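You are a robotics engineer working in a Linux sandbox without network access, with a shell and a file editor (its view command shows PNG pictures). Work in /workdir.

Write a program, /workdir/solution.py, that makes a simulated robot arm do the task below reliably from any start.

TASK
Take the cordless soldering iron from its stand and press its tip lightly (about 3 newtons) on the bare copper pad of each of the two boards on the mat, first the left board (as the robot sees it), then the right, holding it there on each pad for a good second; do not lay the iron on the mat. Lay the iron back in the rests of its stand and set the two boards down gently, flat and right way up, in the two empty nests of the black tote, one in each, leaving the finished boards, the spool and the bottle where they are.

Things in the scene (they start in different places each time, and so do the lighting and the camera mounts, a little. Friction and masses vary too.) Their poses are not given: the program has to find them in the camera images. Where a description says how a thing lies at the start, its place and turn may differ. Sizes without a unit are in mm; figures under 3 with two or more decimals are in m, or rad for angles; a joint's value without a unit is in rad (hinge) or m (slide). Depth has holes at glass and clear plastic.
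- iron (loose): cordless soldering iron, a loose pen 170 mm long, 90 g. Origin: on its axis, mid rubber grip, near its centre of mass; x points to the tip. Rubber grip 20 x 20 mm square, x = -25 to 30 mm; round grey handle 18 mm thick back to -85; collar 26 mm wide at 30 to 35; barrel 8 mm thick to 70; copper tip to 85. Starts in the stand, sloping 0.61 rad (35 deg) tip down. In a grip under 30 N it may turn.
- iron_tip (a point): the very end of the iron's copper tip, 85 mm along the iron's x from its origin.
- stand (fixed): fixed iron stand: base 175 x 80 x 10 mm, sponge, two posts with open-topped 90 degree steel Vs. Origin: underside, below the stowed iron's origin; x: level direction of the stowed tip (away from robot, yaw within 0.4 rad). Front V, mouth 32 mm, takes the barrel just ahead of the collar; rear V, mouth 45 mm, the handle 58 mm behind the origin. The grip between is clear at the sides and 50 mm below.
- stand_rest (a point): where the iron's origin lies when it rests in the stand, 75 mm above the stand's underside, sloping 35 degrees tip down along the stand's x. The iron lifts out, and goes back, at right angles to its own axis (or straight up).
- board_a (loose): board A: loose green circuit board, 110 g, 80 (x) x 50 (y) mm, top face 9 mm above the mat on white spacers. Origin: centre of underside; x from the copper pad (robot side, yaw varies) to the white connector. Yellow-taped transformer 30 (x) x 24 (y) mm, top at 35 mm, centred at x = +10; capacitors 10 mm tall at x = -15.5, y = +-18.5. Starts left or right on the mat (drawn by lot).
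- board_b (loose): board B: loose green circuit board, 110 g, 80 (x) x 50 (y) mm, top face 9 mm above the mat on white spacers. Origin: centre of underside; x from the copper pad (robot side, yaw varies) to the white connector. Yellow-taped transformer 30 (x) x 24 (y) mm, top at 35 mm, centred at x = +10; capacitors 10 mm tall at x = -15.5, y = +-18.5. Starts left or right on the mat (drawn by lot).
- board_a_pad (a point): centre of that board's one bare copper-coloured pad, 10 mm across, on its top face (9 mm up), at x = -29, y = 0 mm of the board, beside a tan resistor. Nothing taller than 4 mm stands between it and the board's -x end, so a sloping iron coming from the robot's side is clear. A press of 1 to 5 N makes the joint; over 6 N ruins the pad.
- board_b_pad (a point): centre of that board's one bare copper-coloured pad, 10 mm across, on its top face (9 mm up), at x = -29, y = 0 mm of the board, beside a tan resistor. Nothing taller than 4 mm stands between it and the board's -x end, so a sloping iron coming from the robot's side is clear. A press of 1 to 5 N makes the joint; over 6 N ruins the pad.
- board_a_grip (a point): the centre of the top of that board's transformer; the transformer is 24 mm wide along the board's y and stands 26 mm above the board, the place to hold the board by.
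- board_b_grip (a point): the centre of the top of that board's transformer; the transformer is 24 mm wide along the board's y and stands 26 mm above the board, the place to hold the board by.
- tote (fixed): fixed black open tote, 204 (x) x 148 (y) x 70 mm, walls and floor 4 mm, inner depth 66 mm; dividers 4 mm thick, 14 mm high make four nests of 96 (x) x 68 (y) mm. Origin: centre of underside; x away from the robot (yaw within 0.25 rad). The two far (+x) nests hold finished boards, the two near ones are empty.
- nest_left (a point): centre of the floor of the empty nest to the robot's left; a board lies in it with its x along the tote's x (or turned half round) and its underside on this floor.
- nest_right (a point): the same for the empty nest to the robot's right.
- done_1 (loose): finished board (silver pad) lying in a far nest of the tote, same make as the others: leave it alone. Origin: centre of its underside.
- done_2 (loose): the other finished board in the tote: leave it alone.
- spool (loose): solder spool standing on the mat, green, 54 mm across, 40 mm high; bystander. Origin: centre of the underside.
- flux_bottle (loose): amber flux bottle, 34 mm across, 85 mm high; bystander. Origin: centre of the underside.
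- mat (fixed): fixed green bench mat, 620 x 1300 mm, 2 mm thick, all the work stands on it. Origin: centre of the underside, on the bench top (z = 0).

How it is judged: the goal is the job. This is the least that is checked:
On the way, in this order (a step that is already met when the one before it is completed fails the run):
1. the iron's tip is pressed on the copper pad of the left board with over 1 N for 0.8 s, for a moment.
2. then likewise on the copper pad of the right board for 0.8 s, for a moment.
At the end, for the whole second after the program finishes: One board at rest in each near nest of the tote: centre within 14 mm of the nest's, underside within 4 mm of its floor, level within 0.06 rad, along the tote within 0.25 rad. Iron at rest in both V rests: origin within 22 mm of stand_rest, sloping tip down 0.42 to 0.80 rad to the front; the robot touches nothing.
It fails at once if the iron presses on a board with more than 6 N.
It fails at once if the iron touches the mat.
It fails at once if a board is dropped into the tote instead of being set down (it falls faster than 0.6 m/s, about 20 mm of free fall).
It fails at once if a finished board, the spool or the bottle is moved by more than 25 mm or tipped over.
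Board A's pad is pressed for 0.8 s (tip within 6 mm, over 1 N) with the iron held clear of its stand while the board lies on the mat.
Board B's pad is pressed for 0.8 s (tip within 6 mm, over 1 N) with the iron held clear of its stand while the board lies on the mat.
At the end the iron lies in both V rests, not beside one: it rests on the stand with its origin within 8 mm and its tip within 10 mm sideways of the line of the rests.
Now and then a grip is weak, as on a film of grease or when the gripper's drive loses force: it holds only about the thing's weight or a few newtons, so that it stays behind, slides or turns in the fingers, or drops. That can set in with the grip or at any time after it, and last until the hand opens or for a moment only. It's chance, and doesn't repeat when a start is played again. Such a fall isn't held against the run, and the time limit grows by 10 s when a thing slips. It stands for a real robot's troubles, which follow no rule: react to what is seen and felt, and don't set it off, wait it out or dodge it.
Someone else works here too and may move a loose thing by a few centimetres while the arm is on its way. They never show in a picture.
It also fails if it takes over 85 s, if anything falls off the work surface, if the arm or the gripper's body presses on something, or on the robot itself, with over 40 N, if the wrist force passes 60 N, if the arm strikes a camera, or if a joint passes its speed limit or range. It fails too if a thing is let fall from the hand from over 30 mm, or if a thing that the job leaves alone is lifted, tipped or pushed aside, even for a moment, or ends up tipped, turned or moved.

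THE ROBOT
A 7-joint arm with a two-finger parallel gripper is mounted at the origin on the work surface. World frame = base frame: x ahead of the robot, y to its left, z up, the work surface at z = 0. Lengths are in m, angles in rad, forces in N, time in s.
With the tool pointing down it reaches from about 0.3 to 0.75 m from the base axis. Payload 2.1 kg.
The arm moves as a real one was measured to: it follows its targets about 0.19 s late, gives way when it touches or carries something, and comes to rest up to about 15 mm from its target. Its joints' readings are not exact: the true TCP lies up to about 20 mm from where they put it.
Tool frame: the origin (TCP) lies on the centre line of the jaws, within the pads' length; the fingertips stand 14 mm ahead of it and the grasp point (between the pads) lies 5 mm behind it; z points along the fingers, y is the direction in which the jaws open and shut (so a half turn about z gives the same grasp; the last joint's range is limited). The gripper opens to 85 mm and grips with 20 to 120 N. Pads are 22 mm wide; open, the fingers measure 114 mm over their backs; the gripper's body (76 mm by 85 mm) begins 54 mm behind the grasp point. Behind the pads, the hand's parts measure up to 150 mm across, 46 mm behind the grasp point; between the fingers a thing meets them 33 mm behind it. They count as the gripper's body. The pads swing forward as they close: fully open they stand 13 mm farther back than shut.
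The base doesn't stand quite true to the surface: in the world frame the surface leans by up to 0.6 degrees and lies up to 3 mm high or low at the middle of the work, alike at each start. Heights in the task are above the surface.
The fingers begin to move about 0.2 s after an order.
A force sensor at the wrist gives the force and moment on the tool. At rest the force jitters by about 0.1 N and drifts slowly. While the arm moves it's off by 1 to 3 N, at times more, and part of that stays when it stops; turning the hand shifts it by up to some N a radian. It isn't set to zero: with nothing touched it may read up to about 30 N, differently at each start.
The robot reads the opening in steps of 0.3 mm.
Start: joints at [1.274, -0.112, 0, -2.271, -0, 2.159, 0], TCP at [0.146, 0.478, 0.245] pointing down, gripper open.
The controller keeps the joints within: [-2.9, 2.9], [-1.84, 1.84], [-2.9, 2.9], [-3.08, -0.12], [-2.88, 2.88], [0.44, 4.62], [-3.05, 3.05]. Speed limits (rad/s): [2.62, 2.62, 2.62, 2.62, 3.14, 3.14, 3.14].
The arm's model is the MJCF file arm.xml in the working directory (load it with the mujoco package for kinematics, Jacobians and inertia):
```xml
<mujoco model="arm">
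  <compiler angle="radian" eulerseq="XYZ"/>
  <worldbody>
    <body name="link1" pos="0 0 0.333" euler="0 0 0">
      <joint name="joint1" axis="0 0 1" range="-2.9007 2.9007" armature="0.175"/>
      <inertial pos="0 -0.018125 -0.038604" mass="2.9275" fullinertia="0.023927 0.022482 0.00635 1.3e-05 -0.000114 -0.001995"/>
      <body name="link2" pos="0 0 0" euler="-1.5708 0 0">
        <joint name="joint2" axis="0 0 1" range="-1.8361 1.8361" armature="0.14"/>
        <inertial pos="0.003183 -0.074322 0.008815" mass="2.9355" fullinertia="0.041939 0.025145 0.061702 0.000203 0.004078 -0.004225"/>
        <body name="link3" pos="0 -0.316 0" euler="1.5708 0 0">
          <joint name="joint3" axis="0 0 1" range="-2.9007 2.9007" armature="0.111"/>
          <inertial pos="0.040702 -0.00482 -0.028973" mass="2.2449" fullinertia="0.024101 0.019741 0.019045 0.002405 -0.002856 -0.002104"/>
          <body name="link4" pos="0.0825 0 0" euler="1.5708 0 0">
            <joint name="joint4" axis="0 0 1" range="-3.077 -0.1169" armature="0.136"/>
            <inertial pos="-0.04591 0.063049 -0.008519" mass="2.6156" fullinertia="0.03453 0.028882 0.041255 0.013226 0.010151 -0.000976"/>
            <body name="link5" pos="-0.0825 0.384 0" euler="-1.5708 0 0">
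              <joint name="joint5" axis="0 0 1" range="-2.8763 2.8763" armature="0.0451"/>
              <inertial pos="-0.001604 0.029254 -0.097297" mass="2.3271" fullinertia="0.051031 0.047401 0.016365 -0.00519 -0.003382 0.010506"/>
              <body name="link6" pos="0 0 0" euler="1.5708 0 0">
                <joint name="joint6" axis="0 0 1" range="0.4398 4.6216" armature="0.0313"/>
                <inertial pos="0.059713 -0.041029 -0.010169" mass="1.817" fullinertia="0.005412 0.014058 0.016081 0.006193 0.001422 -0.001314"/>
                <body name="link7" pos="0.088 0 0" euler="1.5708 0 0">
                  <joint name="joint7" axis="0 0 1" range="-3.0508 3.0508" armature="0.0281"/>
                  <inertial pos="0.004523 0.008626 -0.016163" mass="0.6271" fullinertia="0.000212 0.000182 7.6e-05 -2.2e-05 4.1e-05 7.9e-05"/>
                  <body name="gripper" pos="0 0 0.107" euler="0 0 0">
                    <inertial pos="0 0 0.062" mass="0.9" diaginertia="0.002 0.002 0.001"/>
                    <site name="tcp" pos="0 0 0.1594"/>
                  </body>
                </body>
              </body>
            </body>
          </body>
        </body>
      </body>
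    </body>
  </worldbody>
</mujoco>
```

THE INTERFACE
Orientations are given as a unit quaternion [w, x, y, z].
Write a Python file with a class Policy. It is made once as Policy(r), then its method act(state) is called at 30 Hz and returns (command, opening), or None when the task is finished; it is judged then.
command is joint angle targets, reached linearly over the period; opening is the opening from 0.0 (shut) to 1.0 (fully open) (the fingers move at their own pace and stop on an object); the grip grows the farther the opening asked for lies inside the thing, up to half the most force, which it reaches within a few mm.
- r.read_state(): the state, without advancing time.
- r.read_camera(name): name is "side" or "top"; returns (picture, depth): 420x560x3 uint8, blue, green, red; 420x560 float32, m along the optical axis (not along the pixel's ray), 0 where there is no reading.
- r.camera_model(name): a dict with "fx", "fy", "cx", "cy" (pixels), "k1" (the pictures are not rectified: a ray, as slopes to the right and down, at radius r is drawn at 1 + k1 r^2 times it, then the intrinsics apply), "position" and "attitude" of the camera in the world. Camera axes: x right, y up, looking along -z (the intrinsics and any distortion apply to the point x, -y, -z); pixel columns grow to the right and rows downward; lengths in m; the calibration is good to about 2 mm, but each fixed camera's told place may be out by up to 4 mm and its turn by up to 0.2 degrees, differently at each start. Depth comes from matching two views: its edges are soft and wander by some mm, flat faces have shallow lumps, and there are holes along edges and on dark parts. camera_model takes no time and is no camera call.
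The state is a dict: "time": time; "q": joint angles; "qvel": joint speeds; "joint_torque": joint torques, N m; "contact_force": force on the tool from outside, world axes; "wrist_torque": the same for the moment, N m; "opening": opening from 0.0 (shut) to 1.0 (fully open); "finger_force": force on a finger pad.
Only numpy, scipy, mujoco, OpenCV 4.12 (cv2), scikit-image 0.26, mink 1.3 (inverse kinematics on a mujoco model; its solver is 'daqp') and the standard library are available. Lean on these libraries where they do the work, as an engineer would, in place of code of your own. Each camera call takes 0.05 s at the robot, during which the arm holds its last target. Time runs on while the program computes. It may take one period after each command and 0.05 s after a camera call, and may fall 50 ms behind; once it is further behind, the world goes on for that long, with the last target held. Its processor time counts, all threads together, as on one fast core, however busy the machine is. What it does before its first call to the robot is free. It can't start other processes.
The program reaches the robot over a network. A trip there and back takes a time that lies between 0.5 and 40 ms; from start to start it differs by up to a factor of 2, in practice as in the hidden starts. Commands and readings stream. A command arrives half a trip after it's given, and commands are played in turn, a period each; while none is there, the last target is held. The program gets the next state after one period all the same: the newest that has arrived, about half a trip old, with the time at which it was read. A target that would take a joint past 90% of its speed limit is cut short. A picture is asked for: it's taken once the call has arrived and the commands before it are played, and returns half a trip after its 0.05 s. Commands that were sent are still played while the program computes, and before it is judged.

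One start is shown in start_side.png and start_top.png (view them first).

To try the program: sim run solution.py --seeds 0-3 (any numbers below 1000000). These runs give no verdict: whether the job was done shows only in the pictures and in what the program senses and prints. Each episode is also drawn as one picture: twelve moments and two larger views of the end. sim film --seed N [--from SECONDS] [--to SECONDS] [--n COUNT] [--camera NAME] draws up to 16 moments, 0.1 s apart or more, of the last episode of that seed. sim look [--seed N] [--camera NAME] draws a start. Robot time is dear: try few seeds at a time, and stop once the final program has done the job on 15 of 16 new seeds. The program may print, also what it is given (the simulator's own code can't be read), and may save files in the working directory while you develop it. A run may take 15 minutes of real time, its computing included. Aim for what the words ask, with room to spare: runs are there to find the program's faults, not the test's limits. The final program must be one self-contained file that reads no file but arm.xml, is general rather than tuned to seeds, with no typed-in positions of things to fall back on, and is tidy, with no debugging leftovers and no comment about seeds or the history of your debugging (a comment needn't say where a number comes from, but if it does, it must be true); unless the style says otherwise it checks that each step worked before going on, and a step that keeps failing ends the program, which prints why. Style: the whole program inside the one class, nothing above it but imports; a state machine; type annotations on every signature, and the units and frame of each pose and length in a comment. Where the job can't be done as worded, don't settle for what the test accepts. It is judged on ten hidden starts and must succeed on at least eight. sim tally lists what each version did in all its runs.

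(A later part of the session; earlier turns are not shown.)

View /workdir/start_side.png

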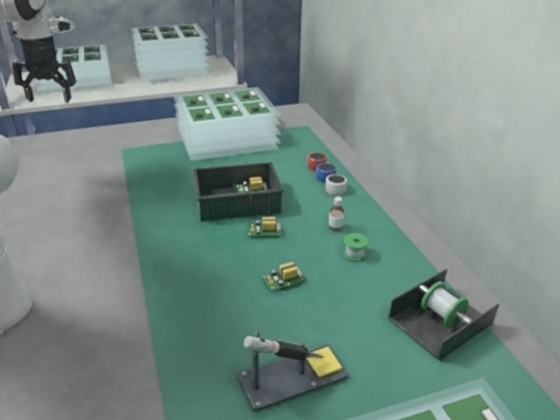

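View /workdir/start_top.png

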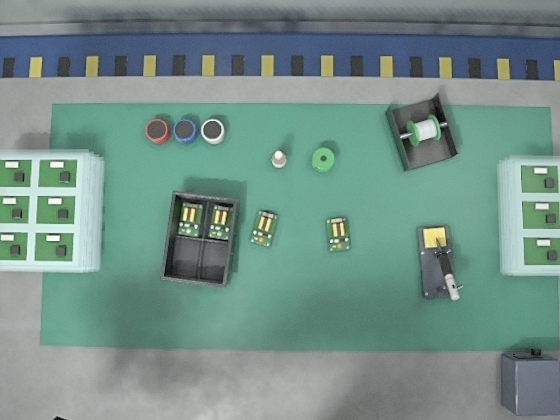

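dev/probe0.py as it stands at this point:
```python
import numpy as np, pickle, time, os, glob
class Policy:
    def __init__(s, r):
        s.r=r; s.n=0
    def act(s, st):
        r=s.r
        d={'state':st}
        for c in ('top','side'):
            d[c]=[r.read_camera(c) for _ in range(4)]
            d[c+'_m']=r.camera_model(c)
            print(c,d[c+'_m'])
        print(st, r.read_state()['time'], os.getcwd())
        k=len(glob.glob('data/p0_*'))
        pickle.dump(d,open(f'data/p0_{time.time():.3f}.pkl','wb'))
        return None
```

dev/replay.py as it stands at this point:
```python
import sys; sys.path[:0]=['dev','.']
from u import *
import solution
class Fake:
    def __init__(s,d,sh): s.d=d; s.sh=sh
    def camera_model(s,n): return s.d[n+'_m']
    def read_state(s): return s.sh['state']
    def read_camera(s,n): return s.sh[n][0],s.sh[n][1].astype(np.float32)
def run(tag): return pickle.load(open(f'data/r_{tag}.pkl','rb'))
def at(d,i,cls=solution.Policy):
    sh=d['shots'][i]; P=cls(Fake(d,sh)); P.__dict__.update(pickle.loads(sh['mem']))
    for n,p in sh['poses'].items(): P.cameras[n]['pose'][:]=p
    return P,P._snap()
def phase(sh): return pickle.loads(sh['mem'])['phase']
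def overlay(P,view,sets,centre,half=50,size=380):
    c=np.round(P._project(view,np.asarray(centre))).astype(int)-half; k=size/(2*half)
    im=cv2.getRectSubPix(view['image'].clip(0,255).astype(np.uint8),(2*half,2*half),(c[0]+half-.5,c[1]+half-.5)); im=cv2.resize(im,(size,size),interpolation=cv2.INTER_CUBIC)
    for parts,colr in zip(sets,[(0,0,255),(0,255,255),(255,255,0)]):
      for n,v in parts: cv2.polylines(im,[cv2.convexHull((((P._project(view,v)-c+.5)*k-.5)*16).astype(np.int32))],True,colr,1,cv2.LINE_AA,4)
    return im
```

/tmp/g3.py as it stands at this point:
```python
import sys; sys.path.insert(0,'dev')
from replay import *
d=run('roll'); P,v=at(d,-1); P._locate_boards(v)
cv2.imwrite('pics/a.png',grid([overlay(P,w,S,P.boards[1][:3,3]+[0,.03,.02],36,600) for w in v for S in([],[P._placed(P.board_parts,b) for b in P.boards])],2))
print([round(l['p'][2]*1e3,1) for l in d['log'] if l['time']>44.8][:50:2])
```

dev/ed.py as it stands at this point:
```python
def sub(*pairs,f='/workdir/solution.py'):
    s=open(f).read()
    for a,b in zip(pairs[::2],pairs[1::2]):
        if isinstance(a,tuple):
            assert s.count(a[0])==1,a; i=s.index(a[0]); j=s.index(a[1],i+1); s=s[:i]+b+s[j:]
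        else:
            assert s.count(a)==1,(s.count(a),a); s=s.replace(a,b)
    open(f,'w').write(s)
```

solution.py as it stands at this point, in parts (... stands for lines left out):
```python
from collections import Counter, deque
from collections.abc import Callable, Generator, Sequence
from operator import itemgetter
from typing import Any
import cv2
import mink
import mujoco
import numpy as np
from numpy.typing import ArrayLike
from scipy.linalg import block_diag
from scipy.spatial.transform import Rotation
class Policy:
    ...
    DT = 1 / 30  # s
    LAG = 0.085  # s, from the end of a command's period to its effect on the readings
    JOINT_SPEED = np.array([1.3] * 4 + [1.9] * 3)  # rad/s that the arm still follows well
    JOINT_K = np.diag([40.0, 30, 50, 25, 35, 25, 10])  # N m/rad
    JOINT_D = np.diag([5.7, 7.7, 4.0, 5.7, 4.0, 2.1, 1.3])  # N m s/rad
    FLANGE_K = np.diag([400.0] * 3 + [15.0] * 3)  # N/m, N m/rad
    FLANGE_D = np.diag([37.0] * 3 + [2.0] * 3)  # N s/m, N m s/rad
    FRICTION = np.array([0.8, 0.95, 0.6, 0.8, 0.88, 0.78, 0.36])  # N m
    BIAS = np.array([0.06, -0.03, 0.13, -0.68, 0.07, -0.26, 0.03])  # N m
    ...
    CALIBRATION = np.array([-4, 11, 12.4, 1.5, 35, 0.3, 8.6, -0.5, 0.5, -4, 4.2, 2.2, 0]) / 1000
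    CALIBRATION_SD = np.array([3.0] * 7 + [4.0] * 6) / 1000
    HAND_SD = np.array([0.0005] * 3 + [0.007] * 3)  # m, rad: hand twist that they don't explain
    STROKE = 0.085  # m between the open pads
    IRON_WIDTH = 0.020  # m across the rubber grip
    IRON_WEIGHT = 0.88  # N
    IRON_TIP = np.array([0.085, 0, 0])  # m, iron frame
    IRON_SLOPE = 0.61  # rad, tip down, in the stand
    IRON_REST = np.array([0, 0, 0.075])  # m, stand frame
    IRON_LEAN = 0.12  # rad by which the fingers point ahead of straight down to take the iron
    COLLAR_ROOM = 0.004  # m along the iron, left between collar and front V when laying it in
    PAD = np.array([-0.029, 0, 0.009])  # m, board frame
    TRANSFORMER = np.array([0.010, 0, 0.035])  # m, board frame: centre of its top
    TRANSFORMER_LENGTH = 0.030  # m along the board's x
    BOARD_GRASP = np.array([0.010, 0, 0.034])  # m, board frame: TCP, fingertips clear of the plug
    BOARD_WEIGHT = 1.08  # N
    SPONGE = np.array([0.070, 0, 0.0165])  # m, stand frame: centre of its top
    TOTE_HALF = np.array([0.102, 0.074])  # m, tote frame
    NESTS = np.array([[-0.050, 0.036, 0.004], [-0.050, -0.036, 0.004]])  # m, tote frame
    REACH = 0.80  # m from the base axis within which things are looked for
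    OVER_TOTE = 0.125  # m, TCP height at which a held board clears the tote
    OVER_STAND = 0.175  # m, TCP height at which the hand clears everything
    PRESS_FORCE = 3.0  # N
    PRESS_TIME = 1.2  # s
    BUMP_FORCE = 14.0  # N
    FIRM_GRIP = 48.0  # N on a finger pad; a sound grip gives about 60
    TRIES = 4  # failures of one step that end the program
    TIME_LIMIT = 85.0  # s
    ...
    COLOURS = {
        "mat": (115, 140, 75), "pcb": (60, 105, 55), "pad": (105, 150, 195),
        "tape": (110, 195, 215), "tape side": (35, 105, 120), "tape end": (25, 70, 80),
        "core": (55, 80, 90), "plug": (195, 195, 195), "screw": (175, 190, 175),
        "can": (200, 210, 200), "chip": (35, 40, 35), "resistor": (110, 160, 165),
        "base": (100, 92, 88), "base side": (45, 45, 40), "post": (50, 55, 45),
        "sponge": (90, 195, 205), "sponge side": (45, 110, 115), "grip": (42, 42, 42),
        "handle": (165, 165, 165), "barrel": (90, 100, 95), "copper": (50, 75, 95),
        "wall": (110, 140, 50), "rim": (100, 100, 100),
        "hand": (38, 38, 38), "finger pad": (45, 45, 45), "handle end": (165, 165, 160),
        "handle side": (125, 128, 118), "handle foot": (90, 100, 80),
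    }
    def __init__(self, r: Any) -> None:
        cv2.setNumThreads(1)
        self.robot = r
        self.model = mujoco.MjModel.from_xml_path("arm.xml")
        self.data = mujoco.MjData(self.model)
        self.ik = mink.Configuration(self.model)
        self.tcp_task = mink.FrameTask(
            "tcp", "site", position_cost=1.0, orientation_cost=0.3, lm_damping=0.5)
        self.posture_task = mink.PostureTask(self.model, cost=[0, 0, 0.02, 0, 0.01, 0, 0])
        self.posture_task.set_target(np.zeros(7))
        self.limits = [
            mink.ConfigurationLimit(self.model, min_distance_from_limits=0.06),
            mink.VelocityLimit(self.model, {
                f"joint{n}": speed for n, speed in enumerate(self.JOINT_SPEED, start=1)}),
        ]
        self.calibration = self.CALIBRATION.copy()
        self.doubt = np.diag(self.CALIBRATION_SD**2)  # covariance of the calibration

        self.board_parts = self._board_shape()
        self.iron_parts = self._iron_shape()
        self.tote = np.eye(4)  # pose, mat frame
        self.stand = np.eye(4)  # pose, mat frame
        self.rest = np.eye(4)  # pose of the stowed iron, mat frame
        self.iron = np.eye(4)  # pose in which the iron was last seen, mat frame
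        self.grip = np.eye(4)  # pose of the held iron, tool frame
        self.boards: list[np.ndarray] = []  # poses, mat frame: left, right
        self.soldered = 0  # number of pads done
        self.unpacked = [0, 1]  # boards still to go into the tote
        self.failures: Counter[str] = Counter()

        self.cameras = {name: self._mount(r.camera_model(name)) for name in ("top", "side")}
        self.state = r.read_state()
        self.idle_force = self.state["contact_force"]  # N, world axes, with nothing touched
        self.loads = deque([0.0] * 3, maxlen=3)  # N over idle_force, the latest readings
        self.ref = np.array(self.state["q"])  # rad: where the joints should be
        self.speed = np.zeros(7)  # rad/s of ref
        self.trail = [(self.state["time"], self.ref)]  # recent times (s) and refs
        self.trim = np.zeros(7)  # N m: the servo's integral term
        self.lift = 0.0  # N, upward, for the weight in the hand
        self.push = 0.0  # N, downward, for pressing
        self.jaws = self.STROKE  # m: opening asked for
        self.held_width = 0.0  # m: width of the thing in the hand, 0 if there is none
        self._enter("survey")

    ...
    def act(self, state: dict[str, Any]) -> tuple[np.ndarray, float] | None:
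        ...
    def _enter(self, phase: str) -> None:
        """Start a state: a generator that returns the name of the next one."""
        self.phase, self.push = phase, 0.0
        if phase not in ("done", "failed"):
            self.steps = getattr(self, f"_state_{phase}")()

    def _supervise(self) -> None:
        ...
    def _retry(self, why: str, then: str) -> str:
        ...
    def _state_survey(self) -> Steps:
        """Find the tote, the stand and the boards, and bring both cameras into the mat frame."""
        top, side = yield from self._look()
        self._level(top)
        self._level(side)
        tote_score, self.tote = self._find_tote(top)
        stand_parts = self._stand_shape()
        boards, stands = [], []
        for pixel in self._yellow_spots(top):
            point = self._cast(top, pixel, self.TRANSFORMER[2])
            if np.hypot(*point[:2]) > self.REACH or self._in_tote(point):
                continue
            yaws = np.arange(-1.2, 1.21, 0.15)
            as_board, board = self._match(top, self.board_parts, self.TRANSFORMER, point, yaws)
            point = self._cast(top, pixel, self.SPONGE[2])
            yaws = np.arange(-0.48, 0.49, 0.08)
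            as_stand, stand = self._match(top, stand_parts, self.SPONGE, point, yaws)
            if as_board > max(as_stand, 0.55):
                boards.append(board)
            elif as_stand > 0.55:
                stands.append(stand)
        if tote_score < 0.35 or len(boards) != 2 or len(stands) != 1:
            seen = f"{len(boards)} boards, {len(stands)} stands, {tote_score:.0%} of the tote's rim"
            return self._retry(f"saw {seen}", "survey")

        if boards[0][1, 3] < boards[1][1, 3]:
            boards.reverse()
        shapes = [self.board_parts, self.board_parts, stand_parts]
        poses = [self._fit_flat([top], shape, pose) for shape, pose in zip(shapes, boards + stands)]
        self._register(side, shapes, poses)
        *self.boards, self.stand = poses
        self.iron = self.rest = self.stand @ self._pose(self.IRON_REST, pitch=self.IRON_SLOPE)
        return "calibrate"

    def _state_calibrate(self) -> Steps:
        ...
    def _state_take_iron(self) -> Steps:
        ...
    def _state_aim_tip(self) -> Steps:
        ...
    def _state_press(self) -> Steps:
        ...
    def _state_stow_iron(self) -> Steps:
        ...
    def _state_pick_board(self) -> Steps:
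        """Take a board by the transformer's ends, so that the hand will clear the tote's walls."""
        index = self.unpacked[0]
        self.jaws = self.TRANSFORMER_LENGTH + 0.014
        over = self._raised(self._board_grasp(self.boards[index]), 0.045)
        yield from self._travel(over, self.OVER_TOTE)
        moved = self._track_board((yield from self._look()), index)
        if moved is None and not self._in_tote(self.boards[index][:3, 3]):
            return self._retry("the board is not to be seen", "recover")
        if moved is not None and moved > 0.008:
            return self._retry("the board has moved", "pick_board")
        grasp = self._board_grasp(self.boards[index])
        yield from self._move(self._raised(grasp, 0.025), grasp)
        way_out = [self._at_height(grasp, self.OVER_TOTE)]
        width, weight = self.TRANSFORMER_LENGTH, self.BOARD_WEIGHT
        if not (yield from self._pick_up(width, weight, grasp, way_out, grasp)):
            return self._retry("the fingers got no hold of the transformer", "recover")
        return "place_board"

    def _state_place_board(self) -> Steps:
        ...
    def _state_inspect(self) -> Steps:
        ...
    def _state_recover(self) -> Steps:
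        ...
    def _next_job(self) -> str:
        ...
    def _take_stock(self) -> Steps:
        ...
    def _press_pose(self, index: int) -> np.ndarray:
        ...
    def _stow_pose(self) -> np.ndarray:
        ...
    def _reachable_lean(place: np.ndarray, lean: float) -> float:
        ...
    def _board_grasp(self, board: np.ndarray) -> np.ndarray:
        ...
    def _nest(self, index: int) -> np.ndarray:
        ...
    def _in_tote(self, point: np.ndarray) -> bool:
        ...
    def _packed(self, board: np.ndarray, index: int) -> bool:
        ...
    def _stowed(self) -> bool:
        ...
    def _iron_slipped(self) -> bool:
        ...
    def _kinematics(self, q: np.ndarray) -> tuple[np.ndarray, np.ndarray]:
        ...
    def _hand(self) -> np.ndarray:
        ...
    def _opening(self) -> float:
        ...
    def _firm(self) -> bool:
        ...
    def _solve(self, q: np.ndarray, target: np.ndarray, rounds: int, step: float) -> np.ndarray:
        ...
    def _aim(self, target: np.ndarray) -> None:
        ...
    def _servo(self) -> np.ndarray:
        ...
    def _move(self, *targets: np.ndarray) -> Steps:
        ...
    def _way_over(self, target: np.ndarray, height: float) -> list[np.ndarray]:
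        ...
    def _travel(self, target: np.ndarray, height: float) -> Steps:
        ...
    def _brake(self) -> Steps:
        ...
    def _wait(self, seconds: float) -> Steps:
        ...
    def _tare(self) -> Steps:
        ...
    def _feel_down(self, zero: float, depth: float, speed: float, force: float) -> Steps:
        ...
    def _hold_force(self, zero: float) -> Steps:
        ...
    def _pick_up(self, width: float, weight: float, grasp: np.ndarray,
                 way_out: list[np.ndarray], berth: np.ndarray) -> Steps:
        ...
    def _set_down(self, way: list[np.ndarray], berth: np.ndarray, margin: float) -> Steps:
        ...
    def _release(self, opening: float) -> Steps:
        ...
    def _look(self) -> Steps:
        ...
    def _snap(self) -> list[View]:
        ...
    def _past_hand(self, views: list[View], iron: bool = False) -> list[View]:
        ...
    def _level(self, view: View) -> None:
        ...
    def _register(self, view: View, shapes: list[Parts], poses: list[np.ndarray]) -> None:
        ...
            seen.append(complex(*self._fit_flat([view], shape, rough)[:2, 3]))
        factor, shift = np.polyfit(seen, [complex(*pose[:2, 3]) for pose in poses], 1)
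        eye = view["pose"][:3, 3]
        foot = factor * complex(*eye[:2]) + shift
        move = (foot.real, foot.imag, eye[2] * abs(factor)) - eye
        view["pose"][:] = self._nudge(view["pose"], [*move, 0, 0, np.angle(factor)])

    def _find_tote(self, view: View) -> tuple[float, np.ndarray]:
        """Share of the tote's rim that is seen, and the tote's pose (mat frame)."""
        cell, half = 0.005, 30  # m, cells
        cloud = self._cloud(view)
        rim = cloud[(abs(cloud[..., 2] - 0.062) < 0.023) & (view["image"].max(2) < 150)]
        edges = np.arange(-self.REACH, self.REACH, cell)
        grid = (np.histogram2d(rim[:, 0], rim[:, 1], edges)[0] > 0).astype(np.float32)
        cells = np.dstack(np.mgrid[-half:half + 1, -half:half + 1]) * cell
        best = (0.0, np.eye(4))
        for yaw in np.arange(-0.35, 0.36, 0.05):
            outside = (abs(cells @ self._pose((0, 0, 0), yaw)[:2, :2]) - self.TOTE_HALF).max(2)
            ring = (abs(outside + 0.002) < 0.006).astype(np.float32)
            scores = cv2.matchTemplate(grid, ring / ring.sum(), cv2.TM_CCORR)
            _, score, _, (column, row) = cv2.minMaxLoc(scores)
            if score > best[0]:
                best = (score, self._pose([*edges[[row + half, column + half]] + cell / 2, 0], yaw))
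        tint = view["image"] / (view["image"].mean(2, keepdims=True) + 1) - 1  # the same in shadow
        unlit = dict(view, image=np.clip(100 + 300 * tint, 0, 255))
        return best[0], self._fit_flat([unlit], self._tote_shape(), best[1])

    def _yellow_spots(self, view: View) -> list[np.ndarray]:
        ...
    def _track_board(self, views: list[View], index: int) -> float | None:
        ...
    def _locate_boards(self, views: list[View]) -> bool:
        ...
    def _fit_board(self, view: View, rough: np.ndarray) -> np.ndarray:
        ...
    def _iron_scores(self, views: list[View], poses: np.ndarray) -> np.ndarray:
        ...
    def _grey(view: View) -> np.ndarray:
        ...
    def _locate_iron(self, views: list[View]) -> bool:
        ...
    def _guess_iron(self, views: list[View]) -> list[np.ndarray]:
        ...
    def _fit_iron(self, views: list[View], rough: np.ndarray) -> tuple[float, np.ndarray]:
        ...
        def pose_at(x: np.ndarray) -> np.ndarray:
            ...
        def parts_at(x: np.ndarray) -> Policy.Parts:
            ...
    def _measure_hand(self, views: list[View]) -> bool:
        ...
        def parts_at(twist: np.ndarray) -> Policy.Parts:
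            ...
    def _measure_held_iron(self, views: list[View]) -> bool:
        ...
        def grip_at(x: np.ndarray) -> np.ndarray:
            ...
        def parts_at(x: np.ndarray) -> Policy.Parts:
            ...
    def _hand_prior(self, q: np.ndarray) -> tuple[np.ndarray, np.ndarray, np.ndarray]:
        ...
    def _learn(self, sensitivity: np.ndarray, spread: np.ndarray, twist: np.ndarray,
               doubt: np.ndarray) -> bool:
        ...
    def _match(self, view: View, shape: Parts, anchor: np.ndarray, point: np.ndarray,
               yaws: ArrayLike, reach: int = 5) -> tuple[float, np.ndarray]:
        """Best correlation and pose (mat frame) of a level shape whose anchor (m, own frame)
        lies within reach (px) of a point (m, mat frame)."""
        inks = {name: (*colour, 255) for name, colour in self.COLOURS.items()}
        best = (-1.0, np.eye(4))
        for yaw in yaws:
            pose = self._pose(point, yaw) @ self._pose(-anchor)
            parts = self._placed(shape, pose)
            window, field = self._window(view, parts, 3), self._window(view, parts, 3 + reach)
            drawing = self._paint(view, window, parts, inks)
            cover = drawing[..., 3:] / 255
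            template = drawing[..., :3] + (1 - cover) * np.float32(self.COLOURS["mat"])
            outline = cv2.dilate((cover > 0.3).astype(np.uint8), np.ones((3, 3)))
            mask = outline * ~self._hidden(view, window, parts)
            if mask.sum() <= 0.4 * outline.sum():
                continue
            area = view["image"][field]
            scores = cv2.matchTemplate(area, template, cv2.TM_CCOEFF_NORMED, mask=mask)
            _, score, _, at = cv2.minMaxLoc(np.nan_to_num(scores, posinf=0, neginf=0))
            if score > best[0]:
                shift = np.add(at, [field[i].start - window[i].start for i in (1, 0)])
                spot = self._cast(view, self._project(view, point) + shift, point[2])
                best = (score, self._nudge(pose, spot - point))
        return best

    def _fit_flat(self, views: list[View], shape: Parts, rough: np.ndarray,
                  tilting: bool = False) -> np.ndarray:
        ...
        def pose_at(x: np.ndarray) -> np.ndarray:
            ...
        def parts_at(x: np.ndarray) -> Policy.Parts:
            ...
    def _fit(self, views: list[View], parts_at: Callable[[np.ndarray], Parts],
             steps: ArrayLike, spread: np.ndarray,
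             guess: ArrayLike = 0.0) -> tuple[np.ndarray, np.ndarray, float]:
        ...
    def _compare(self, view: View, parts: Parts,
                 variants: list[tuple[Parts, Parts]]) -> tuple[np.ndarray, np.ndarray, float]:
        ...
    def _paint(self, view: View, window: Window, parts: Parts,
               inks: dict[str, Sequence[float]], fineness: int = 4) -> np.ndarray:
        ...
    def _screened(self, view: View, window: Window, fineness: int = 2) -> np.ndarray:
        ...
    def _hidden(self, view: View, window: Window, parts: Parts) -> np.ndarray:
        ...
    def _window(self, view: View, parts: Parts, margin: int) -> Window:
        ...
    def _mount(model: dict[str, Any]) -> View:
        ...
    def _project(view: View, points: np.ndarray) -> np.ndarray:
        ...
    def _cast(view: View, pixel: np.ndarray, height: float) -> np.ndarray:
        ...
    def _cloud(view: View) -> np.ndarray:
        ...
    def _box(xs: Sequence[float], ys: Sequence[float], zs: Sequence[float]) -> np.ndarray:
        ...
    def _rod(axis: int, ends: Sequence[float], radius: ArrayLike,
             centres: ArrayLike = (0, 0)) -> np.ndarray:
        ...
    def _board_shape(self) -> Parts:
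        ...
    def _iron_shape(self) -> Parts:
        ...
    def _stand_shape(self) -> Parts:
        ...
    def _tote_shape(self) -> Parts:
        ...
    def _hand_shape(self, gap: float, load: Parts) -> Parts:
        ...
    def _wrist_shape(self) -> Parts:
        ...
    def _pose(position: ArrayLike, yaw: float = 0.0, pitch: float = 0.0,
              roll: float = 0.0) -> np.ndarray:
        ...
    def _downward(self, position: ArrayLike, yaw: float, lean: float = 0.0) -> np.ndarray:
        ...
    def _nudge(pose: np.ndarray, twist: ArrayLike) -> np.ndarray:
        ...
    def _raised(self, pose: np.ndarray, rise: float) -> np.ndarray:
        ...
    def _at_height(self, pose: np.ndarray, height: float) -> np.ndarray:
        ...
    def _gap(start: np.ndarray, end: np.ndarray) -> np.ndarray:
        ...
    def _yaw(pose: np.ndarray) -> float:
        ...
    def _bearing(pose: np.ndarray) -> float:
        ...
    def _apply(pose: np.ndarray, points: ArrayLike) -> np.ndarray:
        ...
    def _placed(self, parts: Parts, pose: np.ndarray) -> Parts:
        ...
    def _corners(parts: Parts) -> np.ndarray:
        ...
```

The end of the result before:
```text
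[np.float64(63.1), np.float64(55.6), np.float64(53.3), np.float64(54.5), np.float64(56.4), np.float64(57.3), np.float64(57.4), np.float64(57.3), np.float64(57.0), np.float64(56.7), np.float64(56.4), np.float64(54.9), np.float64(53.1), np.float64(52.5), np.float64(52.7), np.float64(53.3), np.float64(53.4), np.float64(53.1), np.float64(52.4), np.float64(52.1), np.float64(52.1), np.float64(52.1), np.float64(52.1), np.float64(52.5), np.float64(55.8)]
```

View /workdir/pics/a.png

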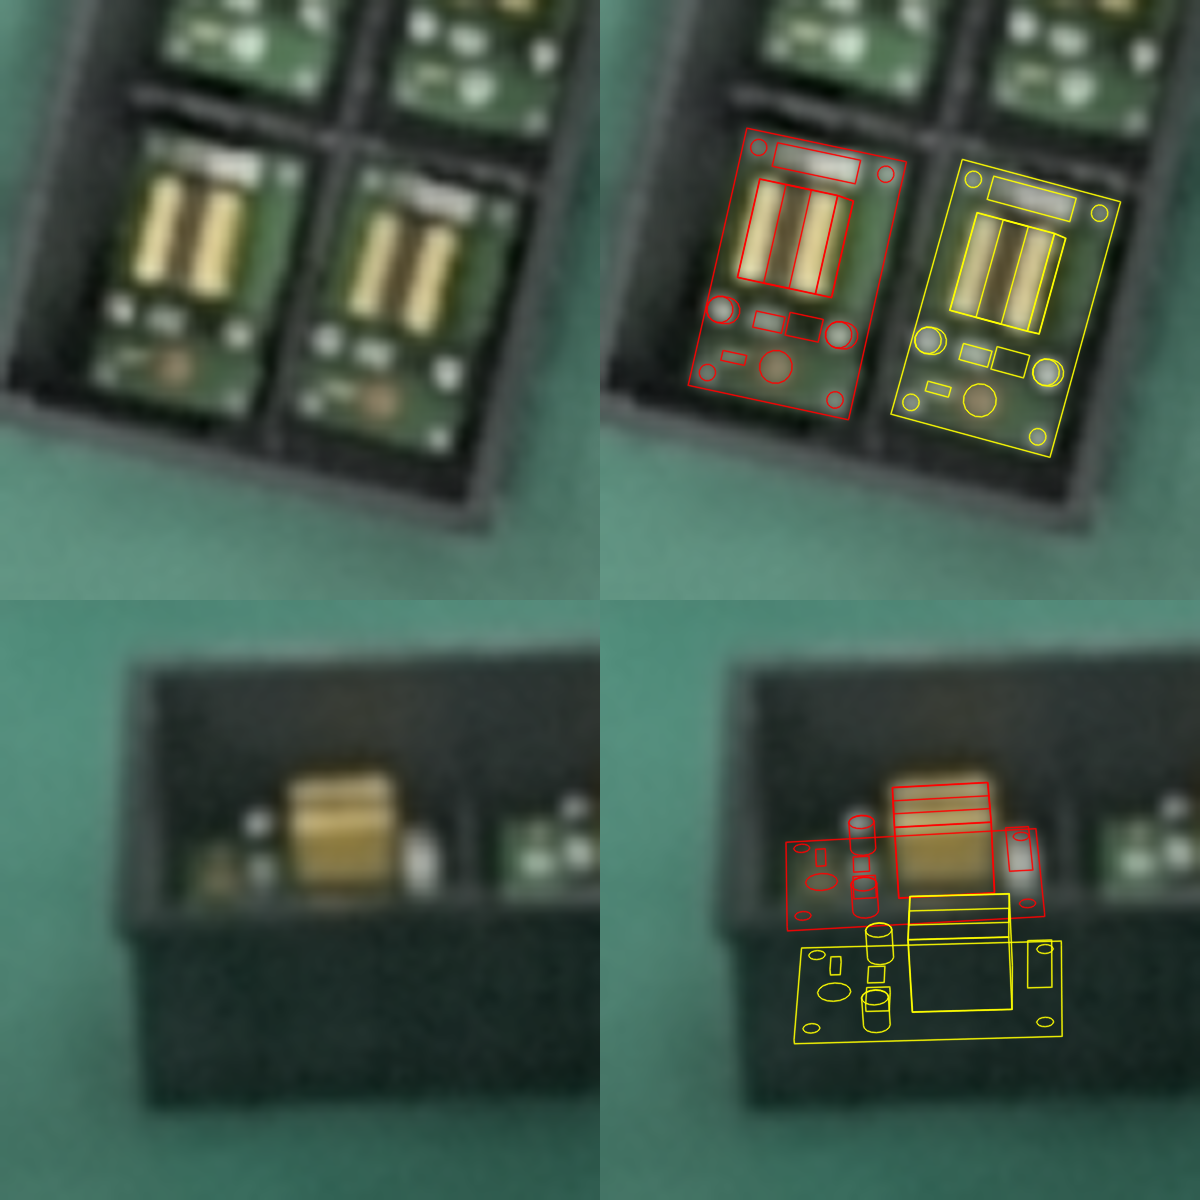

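```bash
cd /workdir; cat > dev/scan.py <<'E'
import sys; sys.path.insert(0,'.')
import solution, numpy as np, cv2
class Policy(solution.Policy):
    def _register(s,v,sh,ps):
        super()._register(v,sh,ps); s.res=max(np.abs(s._fit_flat([v],a,p)-p)[:2,3].max() for a,p in zip(sh,ps))
    def _state_calibrate(s):
        top,side=s._snap(); P=s._cloud(top); im=top['image']
        cap=P[(P[...,2]>.055)&(P[...,2]<.1)&(im.min(2)>130)&(P[...,0]>.66)&(P[...,1]>-.2)&(P[...,1]<.3)]
        c=np.median(cap,0) if len(cap) else np.zeros(3)
        loc=min([s._apply(np.linalg.inv(b),c)[:2] for b in s.boards],key=np.linalg.norm)
        sc=[min(s._match(v,s.board_parts,np.zeros(3),b[:3,3],[s._yaw(b)])[0] for b in s.boards) for v in(top,side)]
        print('S res %.1f'%(s.res*1e3),'b',np.round(sc,2),'tote %.2f'%s._find_tote(top)[0],'iron %.2f'%s._iron_scores([top,side],s.rest[None])[0],'bottle',(loc*1e3).round(),'stand r %.2f'%np.hypot(*s.rest[:2,3]),*[(b[:2,3]*1e3).round() for b in s.boards+[s.tote]])
        return 'done'
        yield
E
sim run dev/scan.py --seeds 100-139 | egrep 'S res|survey|Error|stopped'
```

```text
    S res 0.2 b [0.8  0.64] tote 0.74 iron 0.86 bottle [156.  56.] stand r 0.65 [568.  97.] [618. -70.] [516. 270.]
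    S res 0.2 b [0.81 0.78] tote 0.77 iron 0.96 bottle [181.  91.] stand r 0.57 [552.   4.] [599. -85.] [530. 266.]
    S res 0.6 b [0.81 0.77] tote 0.76 iron 0.92 bottle [181.  89.] stand r 0.53 [536.  19.] [589. -79.] [495. 281.]
    S res 0.5 b [0.77 0.73] tote 0.83 iron 0.95 bottle [179. -68.] stand r 0.59 [570.  92.] [ 483. -125.] [526. 315.]
    S res 0.3 b [0.82 0.73] tote 0.80 iron 0.72 bottle [125. -27.] stand r 0.58 [609. 100.] [512. -36.] [539. 260.]
    S res 0.1 b [0.86 0.75] tote 0.76 iron 0.96 bottle [201.  -5.] stand r 0.65 [550.  60.] [568. -25.] [533. 255.]
    S res 0.2 b [0.81 0.65] tote 0.76 iron 0.97 bottle [178. -14.] stand r 0.59 [578.  83.] [603. -44.] [523. 295.]
    S res 0.5 b [0.82 0.72] tote 0.78 iron 0.91 bottle [259. -44.] stand r 0.63 [481.  30.] [ 519. -119.] [551. 228.]
    S res 0.2 b [0.86 0.78] tote 0.80 iron 0.97 bottle [190. -34.] stand r 0.65 [536. -10.] [ 549. -133.] [611. 224.]
    S res 0.3 b [0.77 0.78] tote 0.73 iron 0.87 bottle [184. 152.] stand r 0.57 [528.  10.] [ 615. -114.] [585. 254.]
    S res 0.3 b [0.84 0.78] tote 0.79 iron 0.94 bottle [203. 131.] stand r 0.64 [549.  22.] [589. -51.] [558. 318.]
    S res 0.1 b [0.73 0.67] tote 0.71 iron 0.93 bottle [193. -20.] stand r 0.56 [475.  78.] [518. -35.] [555. 278.]
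    S res 0.1 b [0.87 0.75] tote 0.80 iron 0.91 bottle [113. -27.] stand r 0.57 [632.  75.] [579. -23.] [506. 272.]
    S res 0.1 b [0.81 0.69] tote 0.73 iron 0.96 bottle [202.  10.] stand r 0.58 [487.  67.] [583. -27.] [555. 240.]
    S res 0.2 b [0.83 0.67] tote 0.84 iron 0.93 bottle [245. -31.] stand r 0.61 [506.  35.] [533. -79.] [505. 241.]
    S res 0.6 b [0.89 0.81] tote 0.78 iron 0.82 bottle [217. -29.] stand r 0.58 [541.  13.] [ 519. -108.] [592. 302.]
    S res 0.1 b [0.82 0.71] tote 0.76 iron 0.71 bottle [150.  84.] stand r 0.64 [566.  68.] [544. -74.] [561. 270.]
    S res 0.3 b [0.81 0.75] tote 0.70 iron 0.68 bottle [163. -16.] stand r 0.62 [471.  67.] [609. -39.] [534. 231.]
    S res 0.5 b [0.8  0.67] tote 0.72 iron 0.97 bottle [188.  37.] stand r 0.62 [580.  38.] [526. -56.] [624. 269.]
    S res 0.3 b [0.82 0.77] tote 0.83 iron 0.84 bottle [286.  39.] stand r 0.60 [498.  66.] [ 559. -133.] [522. 281.]
    S res 0.2 b [0.79 0.74] tote 0.79 iron 0.91 bottle [191.   4.] stand r 0.52 [547.  73.] [600. -76.] [517. 248.]
    S res 0.5 b [0.85 0.75] tote 0.78 iron 0.94 bottle [ 89. 146.] stand r 0.57 [540.  27.] [632. -58.] [575. 197.]
    S res 0.2 b [0.86 0.73] tote 0.79 iron 0.92 bottle [165. 128.] stand r 0.65 [539. -10.] [491. -79.] [593. 200.]
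    S res 0.3 b [0.86 0.76] tote 0.75 iron 0.93 bottle [228. -47.] stand r 0.57 [562.  79.] [ 576. -142.] [552. 242.]
    S res 0.3 b [0.83 0.75] tote 0.72 iron 0.97 bottle [146.  33.] stand r 0.54 [582.  78.] [ 615. -105.] [533. 241.]
    S res 0.3 b [0.84 0.69] tote 0.85 iron 0.97 bottle [161.  43.] stand r 0.61 [512.  44.] [584. -39.] [570. 283.]
    S res 0.5 b [0.85 0.79] tote 0.83 iron 0.96 bottle [281.   3.] stand r 0.57 [523.  37.] [477. -37.] [540. 273.]
    S res 0.1 b [0.87 0.8 ] tote 0.77 iron 0.94 bottle [198.  10.] stand r 0.55 [570.  96.] [ 578. -106.] [520. 269.]
    S res 0.1 b [0.84 0.77] tote 0.81 iron 0.96 bottle [138. 178.] stand r 0.63 [530.  11.] [628. -64.] [606. 214.]
    S res 0.4 b [0.78 0.73] tote 0.74 iron 0.88 bottle [158.  80.] stand r 0.54 [481.  20.] [593. -74.] [527. 283.]
    S res 0.4 b [0.78 0.52] tote 0.73 iron 0.83 bottle [189. -80.] stand r 0.56 [533.  74.] [531. -39.] [497. 237.]
    S res 0.2 b [0.78 0.72] tote 0.82 iron 0.88 bottle [168.  70.] stand r 0.57 [581.  12.] [592. -81.] [503. 275.]
    S res 0.2 b [0.83 0.58] tote 0.72 iron 0.80 bottle [176. 113.] stand r 0.67 [504. 103.] [566. -42.] [480. 303.]
    S res 0.1 b [0.83 0.64] tote 0.63 iron 0.88 bottle [219.  53.] stand r 0.60 [571.  36.] [545. -66.] [632. 226.]
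    S res 0.6 b [0.84 0.77] tote 0.84 iron 0.96 bottle [215. 240.] stand r 0.56 [448.   1.] [ 558. -140.] [542. 300.]
    S res 0.7 b [0.81 0.68] tote 0.75 iron 0.92 bottle [95. 95.] stand r 0.53 [538.  12.] [665. -42.] [533. 192.]
    S res 0.2 b [0.81 0.72] tote 0.73 iron 0.87 bottle [178. 215.] stand r 0.63 [480.  41.] [582. -87.] [543. 194.]
    S res 0.1 b [0.87 0.78] tote 0.74 iron 0.92 bottle [136.  11.] stand r 0.59 [643.  52.] [584. -80.] [545. 296.]
    S res 0.3 b [0.85 0.65] tote 0.75 iron 0.96 bottle [189. 117.] stand r 0.64 [515.  37.] [583. -50.] [495. 305.]
    S res 5.4 b [ 0.88 -0.14] tote 0.75 iron 0.03 bottle [235.  64.] stand r 0.59 [492.  41.] [ 522. -111.] [537. 238.]
```

```bash
cd /workdir; rm data/p0_*; sim run dev/probe0.py --seeds 139 | head -5 | cut -c1-260; cat > /tmp/g3.py <<'E'
import sys; sys.path.insert(0,'dev')
from replay import *
d=load()[0]; o=[]
for c in('top','side'):
    im,dp=d[c][0]; o+=[im,hcol(cloud(d[c+'_m'],dp)[...,2],-.02,.1,dp>0)]
cv2.imwrite('pics/a.png',grid(o,2))
class T(solution.Policy):
    def _register(s,view,shapes,poses):
          for sh,p in zip(shapes,poses):
            sc,r=s._match(view,sh,np.zeros(3),p[:3,3],[s._yaw(p)],10); f=s._fit_flat([view],sh,r); print(np.r_[sc,(r-p)[:2,3]*1e3,s._gap(p,f)[[0,1,5]]*1e3])
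for k in range(4):
  P=T(Fake(d,dict(state=d['state'],top=d['top'][k],side=d['side'][k])))
  for _ in P.steps: pass
E
python /tmp/g3.py
```

View /workdir/pics/a.png

```text
seed 139: ran (1.8 s)
  peaks (forces smoothed over 0.04 s; joint_speed as a share of its limit): {'wrist_N': 0.05, 'joint_speed': 0.0}
  printed:
    top {'fx': 484.7936580105312, 'fy': 484.7936580105312, 'cx': 284.75875169999836, 'cy': 210.9457017507122, 'k1': -0.07086952151429884, 'position': array([0.53599013, 0.03380186, 1.24085375]), 'attitude': array([ 0.71609027,  0.02389907, -0.03292447, -0.6968
    side {'fx': 517.8770048207726, 'fy': 517.8770048207726, 'cx': 285.6548169608728, 'cy': 212.0285392266584, 'k1': -0.05337735479914714, 'position': array([ 0.31277966, -0.87917668,  0.7372887 ]), 'attitude': array([ 0.87359821,  0.45716959, -0.06925646, -0.1
[ 0.79 -5.22 -1.99 -5.2  -2.09  2.52]
[  -1.   -521.96  110.7  -526.27  114.26   61.27]
[ 0.87 -6.21 -0.45 -6.21 -0.35 -5.49]
[ 0.79 -5.22 -1.99 -5.19 -1.97  1.2 ]
[  -1.   -521.96  110.7  -528.46  110.38   81.9 ]
[ 0.87 -6.21 -0.44 -6.18 -0.24 -4.46]
[ 0.79 -5.22 -1.99 -5.19 -1.96  1.18]
[  0.88  -6.74  -0.75  -5.56  -0.22 -23.55]
[ 0.87 -6.21 -0.44 -6.21 -0.32 -4.99]
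[ 0.79 -5.22 -2.   -5.19 -1.98  0.7 ]
[  0.88  -6.74  -0.76  -5.46  -0.21 -18.56]
[ 0.87 -6.22 -0.45 -6.19 -0.22 -3.89]
```

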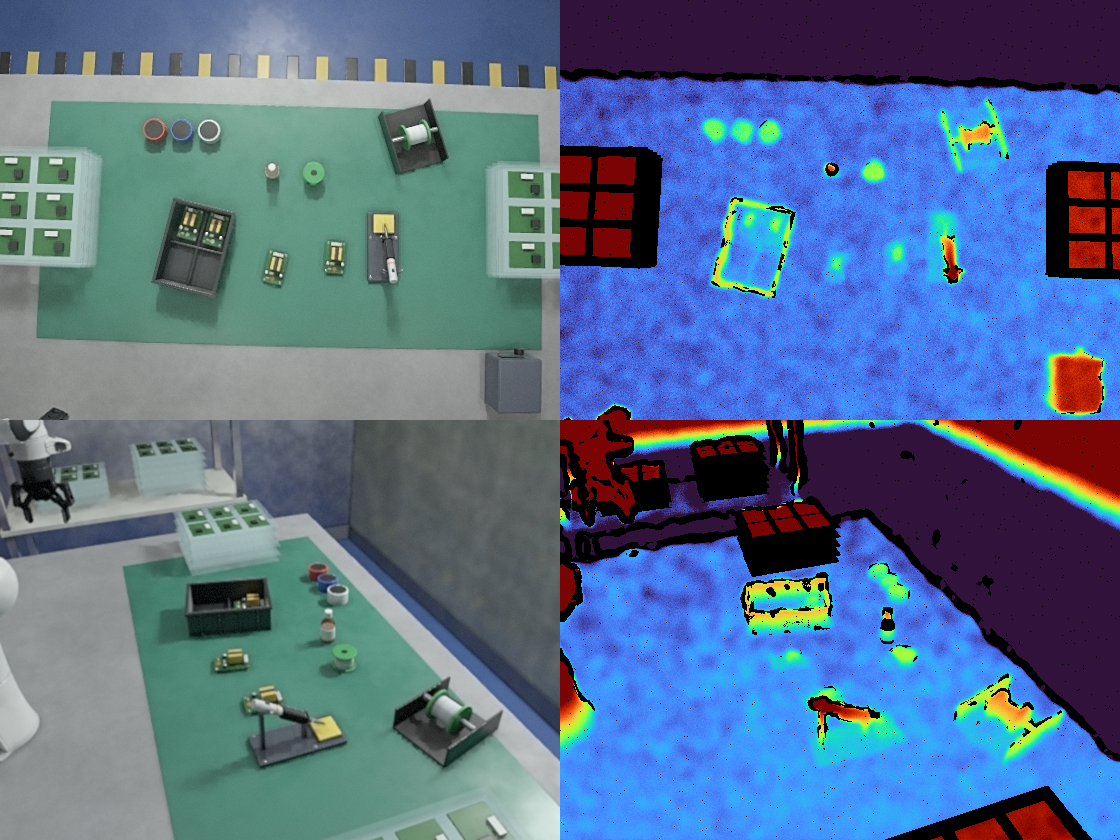

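```bash
cd /workdir; python - <<'E'
import sys; sys.path.insert(0,'dev')
from ed import sub
sub('''        self._register(side, shapes, poses)
''','''        if not self._register(side, shapes, poses):
            return self._retry("the two cameras do not agree", "survey")
''',
("    def _register","    def _find_tote"),'''    def _register(self, view: View, shapes: list[Parts], poses: list[np.ndarray]) -> bool:
        """Correct a levelled camera's pose so that it sees things at their known poses
        (mat frame); return whether it saw enough of them for that."""
        seen, known = [], []  # m, as x + iy
        for shape, pose in zip(shapes, poses):
            score, rough = self._match(view, shape, np.zeros(3), pose[:3, 3], [self._yaw(pose)], 10)
            if score > 0.35:
                seen.append(complex(*self._fit_flat([view], shape, rough)[:2, 3]))
                known.append(complex(*pose[:2, 3]))
        if len(seen) < 2:
            return False
        factor, shift = np.polyfit(seen, known, 1)
        if abs(factor - 1) > 0.025:
            return False
        eye = view["pose"][:3, 3]
        foot = factor * complex(*eye[:2]) + shift
        move = (foot.real, foot.imag, eye[2] * abs(factor)) - eye
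        view["pose"][:] = self._nudge(view["pose"], [*move, 0, 0, np.angle(factor)])
        return True

''',
'''            if mask.sum() <= 0.4 * outline.sum():
''','''            in_sight = mask.sum() / max(outline.sum(), 1)
            if in_sight < 0.2:
''',
'''            if score > best[0]:
                shift =''','''            score *= in_sight**0.15  # a small piece matches too easily
            if score > best[0]:
                shift =''',
("        moved = self._track_board((yield from self._look()), index)","        yield from self._move(self._raised(grasp, 0.025)"),'''        moved = self._track_board((yield from self._look()), index)
        just_seen = self.last_phase in ("recover", "inspect")
        if moved is None and not just_seen:
            return self._retry("the board is not to be seen", "recover")
        if moved is not None and moved > 0.004:
            return self._retry("the board has moved", "pick_board")
''',
'''        over = self._raised(self._board_grasp(self.boards[index]), 0.045)
        yield from self._travel(over, self.OVER_TOTE)
''','''        grasp = self._board_grasp(self.boards[index])
        yield from self._travel(self._raised(grasp, 0.045), self.OVER_TOTE)
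''',
"self.phase, self.push = phase, 0.0","self.last_phase, self.phase, self.push = self.phase, phase, 0.0",
'''        self._enter("survey")''','''        self.phase = "start"
        self._enter("survey")''')
sub("super()._register(v,sh,ps); s.res","ok=super()._register(v,sh,ps); s.res","for a,p in zip(sh,ps))","for a,p in zip(sh,ps)); return ok",f='dev/scan.py')
E
sim run dev/dbg.py --seeds 139,130,135,123 | egrep -v 'drawn| hand \[|ironscore'
```

```text
seed 139: ran (51.27 s, 2.12 s of it while the program computed)
  peaks (forces smoothed over 0.04 s; joint_speed as a share of its limit): {'wrist_N': 5.03, 'joint_speed': 0.54}
  printed:
      10.9    held True (0.8, 0.59) dgrip [ 0.2 -0.4 -0.1] dtip [ 0.2  0.  -0.4]
      10.9    board 0 [np.float64(0.88), np.float64(0.86), np.float64(0.78), np.float64(0.78)] [0.  0.  0.4]
      13.8 press felt True 7.6
      16.5    held True (0.8, 0.8) dgrip [-0.1 -0.1  2.8] dtip [ 0.   0.  -0.2]
      16.5    board 0 [np.float64(0.87), np.float64(0.86), np.float64(0.79), np.float64(0.78)] [ 0.   0.  -0.8]
      MISS [-0.5 -0.8  2. ] ok=True max 3.0 last-s mean 2.8 t>1N 1.9
      18.5    held True (0.78, 0.78) dgrip [ 0.1 -0.3  1.8] dtip [ 0.2  0.  -0.4]
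      18.5    board 1 [np.float64(0.87), np.float64(0.86), np.float64(0.81), np.float64(0.81)] [-0.1  0.1 -2.7]
      21.2 press felt True 7.3
      23.6    held True (0.82, 0.79) dgrip [ 0.2 -0.1  2.5] dtip [ 0.3  0.  -0.2]
      23.6    board 1 [np.float64(0.87), np.float64(0.86), np.float64(0.79), np.float64(0.79)] [ 0.1 -0.   0.5]
      MISS [0.2 0.7 2.7] ok=True max 3.1 last-s mean 2.9 t>1N 1.7
      26.1    held True (0.85, 0.85) dgrip [ -0.7  -0.1 -10. ] dtip [-1.2 -0.   0.5]
      28.4 stow_iron felt True 7.1
      iron vs rest True [-1.1  0.   0.3  0.   7.7 -5.8]
      32.1    board 0 [-1.0, np.float64(0.78), np.float64(0.77)] [ 0.   0.1 -0.6]
      37.3 place_board felt True 18.4
      40.6    board 1 [-1.0, np.float64(0.75), np.float64(0.74)] [ 0.4  0.3 11.6]
      46.0 place_board felt True 18.4
      iron vs rest True [-1.5 -0.2  0.4  0.   6.  -7.5]
      boards True [np.float64(0.66), np.float64(0.72)] [  2.   -2.2  -0.  -11. ] [ 1.8 -2.2 -0.   9.6]
    both pads pressed, the iron stowed, both boards packed
    survey@0.0 calibrate@0.3 take_iron@4.5 aim_tip@8.5 press@10.9 aim_tip@16.5 press@18.5 stow_iron@23.6 pick_board@30.1 place_board@34.3 pick_board@38.6 place_board@42.9 inspect@47.3 done@49.5
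    tag 9901
seed 130: ran (51.27 s, 2.47 s of it while the program computed)
  peaks (forces smoothed over 0.04 s; joint_speed as a share of its limit): {'wrist_N': 5.6, 'joint_speed': 0.54}; upsets: ['board_a was moved 34 mm at 2.8 s']
  printed:
      10.9    held True (0.93, 0.58) dgrip [-0.3 -0.4  3.4] dtip [-0.1  0.  -0.7]
      10.9    board 0 [np.float64(0.78), np.float64(0.78), np.float64(0.52), np.float64(0.5)] [0.  0.1 1. ]
      13.8 press felt True 7.8
      16.4    held True (0.93, 0.59) dgrip [-0.7 -0.3  1.7] dtip [-0.6  0.  -0.5]
      16.4    board 0 [np.float64(0.78), np.float64(0.77), np.float64(0.55), np.float64(0.54)] [-0.   0.1  0.2]
      MISS [-0.7 -0.6  1.7] ok=True max 3.0 last-s mean 2.8 t>1N 1.7
      18.3    held True (0.91, 0.86) dgrip [-0.   0.2 -3. ] dtip [-0.2 -0.   0.4]
      18.3    board 1 [np.float64(0.19), np.float64(0.79), np.float64(0.09), np.float64(0.57)] [28.  19.1  6. ]
      21.2 press felt True 8.1
      23.6    held True (0.94, 0.45) dgrip [ 0.4 -0.6 -6.6] dtip [ 0.   0.  -0.1]
      23.6    board 1 [np.float64(0.81), np.float64(0.78), np.float64(0.61), np.float64(0.6)] [ 0.   0.1 -4.9]
      MISS [ 0.3 -0.2  2.1] ok=True max 3.1 last-s mean 2.9 t>1N 1.7
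      26.2    held True (0.99, 0.96) dgrip [-0.4 -0.1 -4.6] dtip [-0.7 -0.   0.2]
      28.4 stow_iron felt True 5.8
      iron vs rest True [-0.7 -1.4  1.  -0.   7.2  0.1]
      32.5    board 0 [-1.0, np.float64(0.48), np.float64(0.47)] [0.2 0.5 3.1]
      37.8 place_board felt True 18.1
      40.9    board 1 [-1.0, np.float64(0.59), np.float64(0.58)] [-0.3 -0.3 19.7]
      46.2 place_board felt True 17.5
      iron vs rest True [-0.5 -0.9  0.7 -0.  -0.3 -9.2]
      boards True [np.float64(0.61), np.float64(0.68)] [ 1.7 -1.2 -0.   2.1] [ 1.3 -1.9 -0.  -8.3]
    both pads pressed, the iron stowed, both boards packed
    survey@0.1 calibrate@0.4 take_iron@4.7 aim_tip@8.7 press@10.9 aim_tip@16.4 press@18.3 stow_iron@23.6 pick_board@30.1 place_board@34.8 pick_board@39.1 place_board@43.2 inspect@47.5 done@49.5
    tag 3542
seed 135: ran (51.13 s, 1.99 s of it while the program computed)
  peaks (forces smoothed over 0.04 s; joint_speed as a share of its limit): {'wrist_N': 5.3, 'joint_speed': 0.54}
  printed:
      11.0    held True (0.98, 0.97) dgrip [ 0.7 -0.3  5.9] dtip [ 1.   0.  -0.7]
      11.0    board 0 [np.float64(0.81), np.float64(0.78), np.float64(0.68), np.float64(0.67)] [0.1 0.2 1.3]
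      13.7 press felt True 7.1
      16.1    held True (0.99, 0.99) dgrip [ 0.2 -0.   2.6] dtip [ 0.4  0.  -0.2]
      16.1    board 0 [np.float64(0.8), np.float64(0.79), np.float64(0.7), np.float64(0.68)] [0.  0.  0.5]
      MISS [-0.2 -0.1  2.2] ok=True max 3.1 last-s mean 2.9 t>1N 1.7
      18.1    held True (0.93, 0.93) dgrip [-0.8  0.1 -7.1] dtip [-1.2 -0.   0.6]
      18.1    board 1 [np.float64(0.84), np.float64(0.82), np.float64(0.69), np.float64(0.68)] [-0.  -0.  -1.4]
      20.9 press felt True 8.2
      23.2    held True (0.98, 0.88) dgrip [-0.7  0.1 -0.7] dtip [-0.8 -0.   0.1]
      23.2    board 1 [np.float64(0.83), np.float64(0.82), np.float64(0.68), np.float64(0.67)] [ 0.   0.  -0.6]
      MISS [-1.2 -0.   0.2] ok=True max 3.1 last-s mean 2.9 t>1N 1.7
      25.7    held True (1.0, 0.87) dgrip [ 0.3 -0.5 -3.8] dtip [ 0.   0.  -0.3]
      27.9 stow_iron felt True 6.5
      iron vs rest True [-0.2 -1.3  1.3 -0.  15.1  1.4]
      31.6    board 0 [-1.0, np.float64(0.67), np.float64(0.67)] [0.2 0.6 6.9]
      36.9 place_board felt True 17.9
      40.4    board 1 [-1.0, np.float64(0.68), np.float64(0.67)] [-0.1 -0.  -2.1]
      45.9 place_board felt True 16.9
      iron vs rest True [-0.1 -0.8  0.6  0.   4.4 -7.5]
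      boards True [np.float64(0.65), np.float64(0.66)] [-0.7 -0.9 -0.  -0.2] [ 0.4 -0.8 -0.  -2. ]
    both pads pressed, the iron stowed, both boards packed
    survey@0.1 calibrate@0.4 take_iron@4.8 aim_tip@8.8 press@11.0 aim_tip@16.1 press@18.1 stow_iron@23.2 pick_board@29.6 place_board@33.9 pick_board@38.2 place_board@42.6 inspect@47.2 done@49.4
    tag 8225
seed 123: ran (51.78 s, 2.33 s of it while the program computed)
  peaks (forces smoothed over 0.04 s; joint_speed as a share of its limit): {'wrist_N': 4.83, 'joint_speed': 0.53}; upsets: ['board_a was moved 18 mm at 2.8 s']
  printed:
      11.2    held True (0.84, 0.82) dgrip [ 0.1 -0.5  3.4] dtip [ 0.3  0.  -0.7]
      11.2    board 0 [np.float64(0.69), np.float64(0.86), np.float64(0.52), np.float64(0.73)] [16.  -7.5 -4.4]
      14.1 press felt True 7.3
      16.4    held True (0.92, 0.92) dgrip [-0.3  0.1  5.6] dtip [-0.   0.  -0.2]
      16.4    board 0 [np.float64(0.86), np.float64(0.86), np.float64(0.75), np.float64(0.74)] [ 0.   0.  -0.5]
      MISS [0.1 0.1 2.5] ok=True max 3.1 last-s mean 2.9 t>1N 1.6
      18.6    held True (0.74, 0.71) dgrip [ -0.2   0.3 -12. ] dtip [-0.9 -0.   1.1]
      18.6    board 1 [np.float64(0.86), np.float64(0.83), np.float64(0.76), np.float64(0.76), np.float64(0.28)] [ 0.1  0.  -2.1]
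      21.5 press felt True 8.4
      24.0    held True (0.82, 0.82) dgrip [-0.1  0.3 -6.7] dtip [-0.5 -0.   0.7]
      24.0    board 1 [np.float64(0.85), np.float64(0.82), np.float64(0.77), np.float64(0.75)] [ 0.1 -0.  -1.2]
      MISS [-1.4 -0.1 -0.2] ok=True max 3.0 last-s mean 2.9 t>1N 1.6
      26.4    held True (0.93, 0.93) dgrip [-0.1 -0.3  2.9] dtip [ 0.   0.  -0.5]
      28.7 stow_iron felt True 8.2
      iron vs rest True [ -0.8  -0.5   0.9   0.    6.4 -10.1]
      32.7    board 0 [-1.0, np.float64(0.73), np.float64(0.72)] [ -0.4   0.1 -23.8]
      37.6 place_board felt True 13.0
      40.9    board 1 [-1.0, np.float64(0.76), np.float64(0.76), np.float64(0.27)] [ 0.1  0.1 -1.4]
      46.5 place_board felt True 18.3
      iron vs rest True [ -1.   -0.5   0.8   0.    3.2 -10.7]
      boards True [np.float64(0.66), np.float64(0.73)] [ 1.5 -1.3 -0.  -1. ] [ 2.1 -1.9 -0.   2.4]
    both pads pressed, the iron stowed, both boards packed
    survey@0.0 calibrate@0.4 take_iron@4.9 aim_tip@8.9 press@11.2 aim_tip@16.4 press@18.6 stow_iron@24.0 pick_board@30.4 place_board@35.0 pick_board@38.9 place_board@43.2 inspect@47.8 done@50.0
    tag 6975
4 run
```

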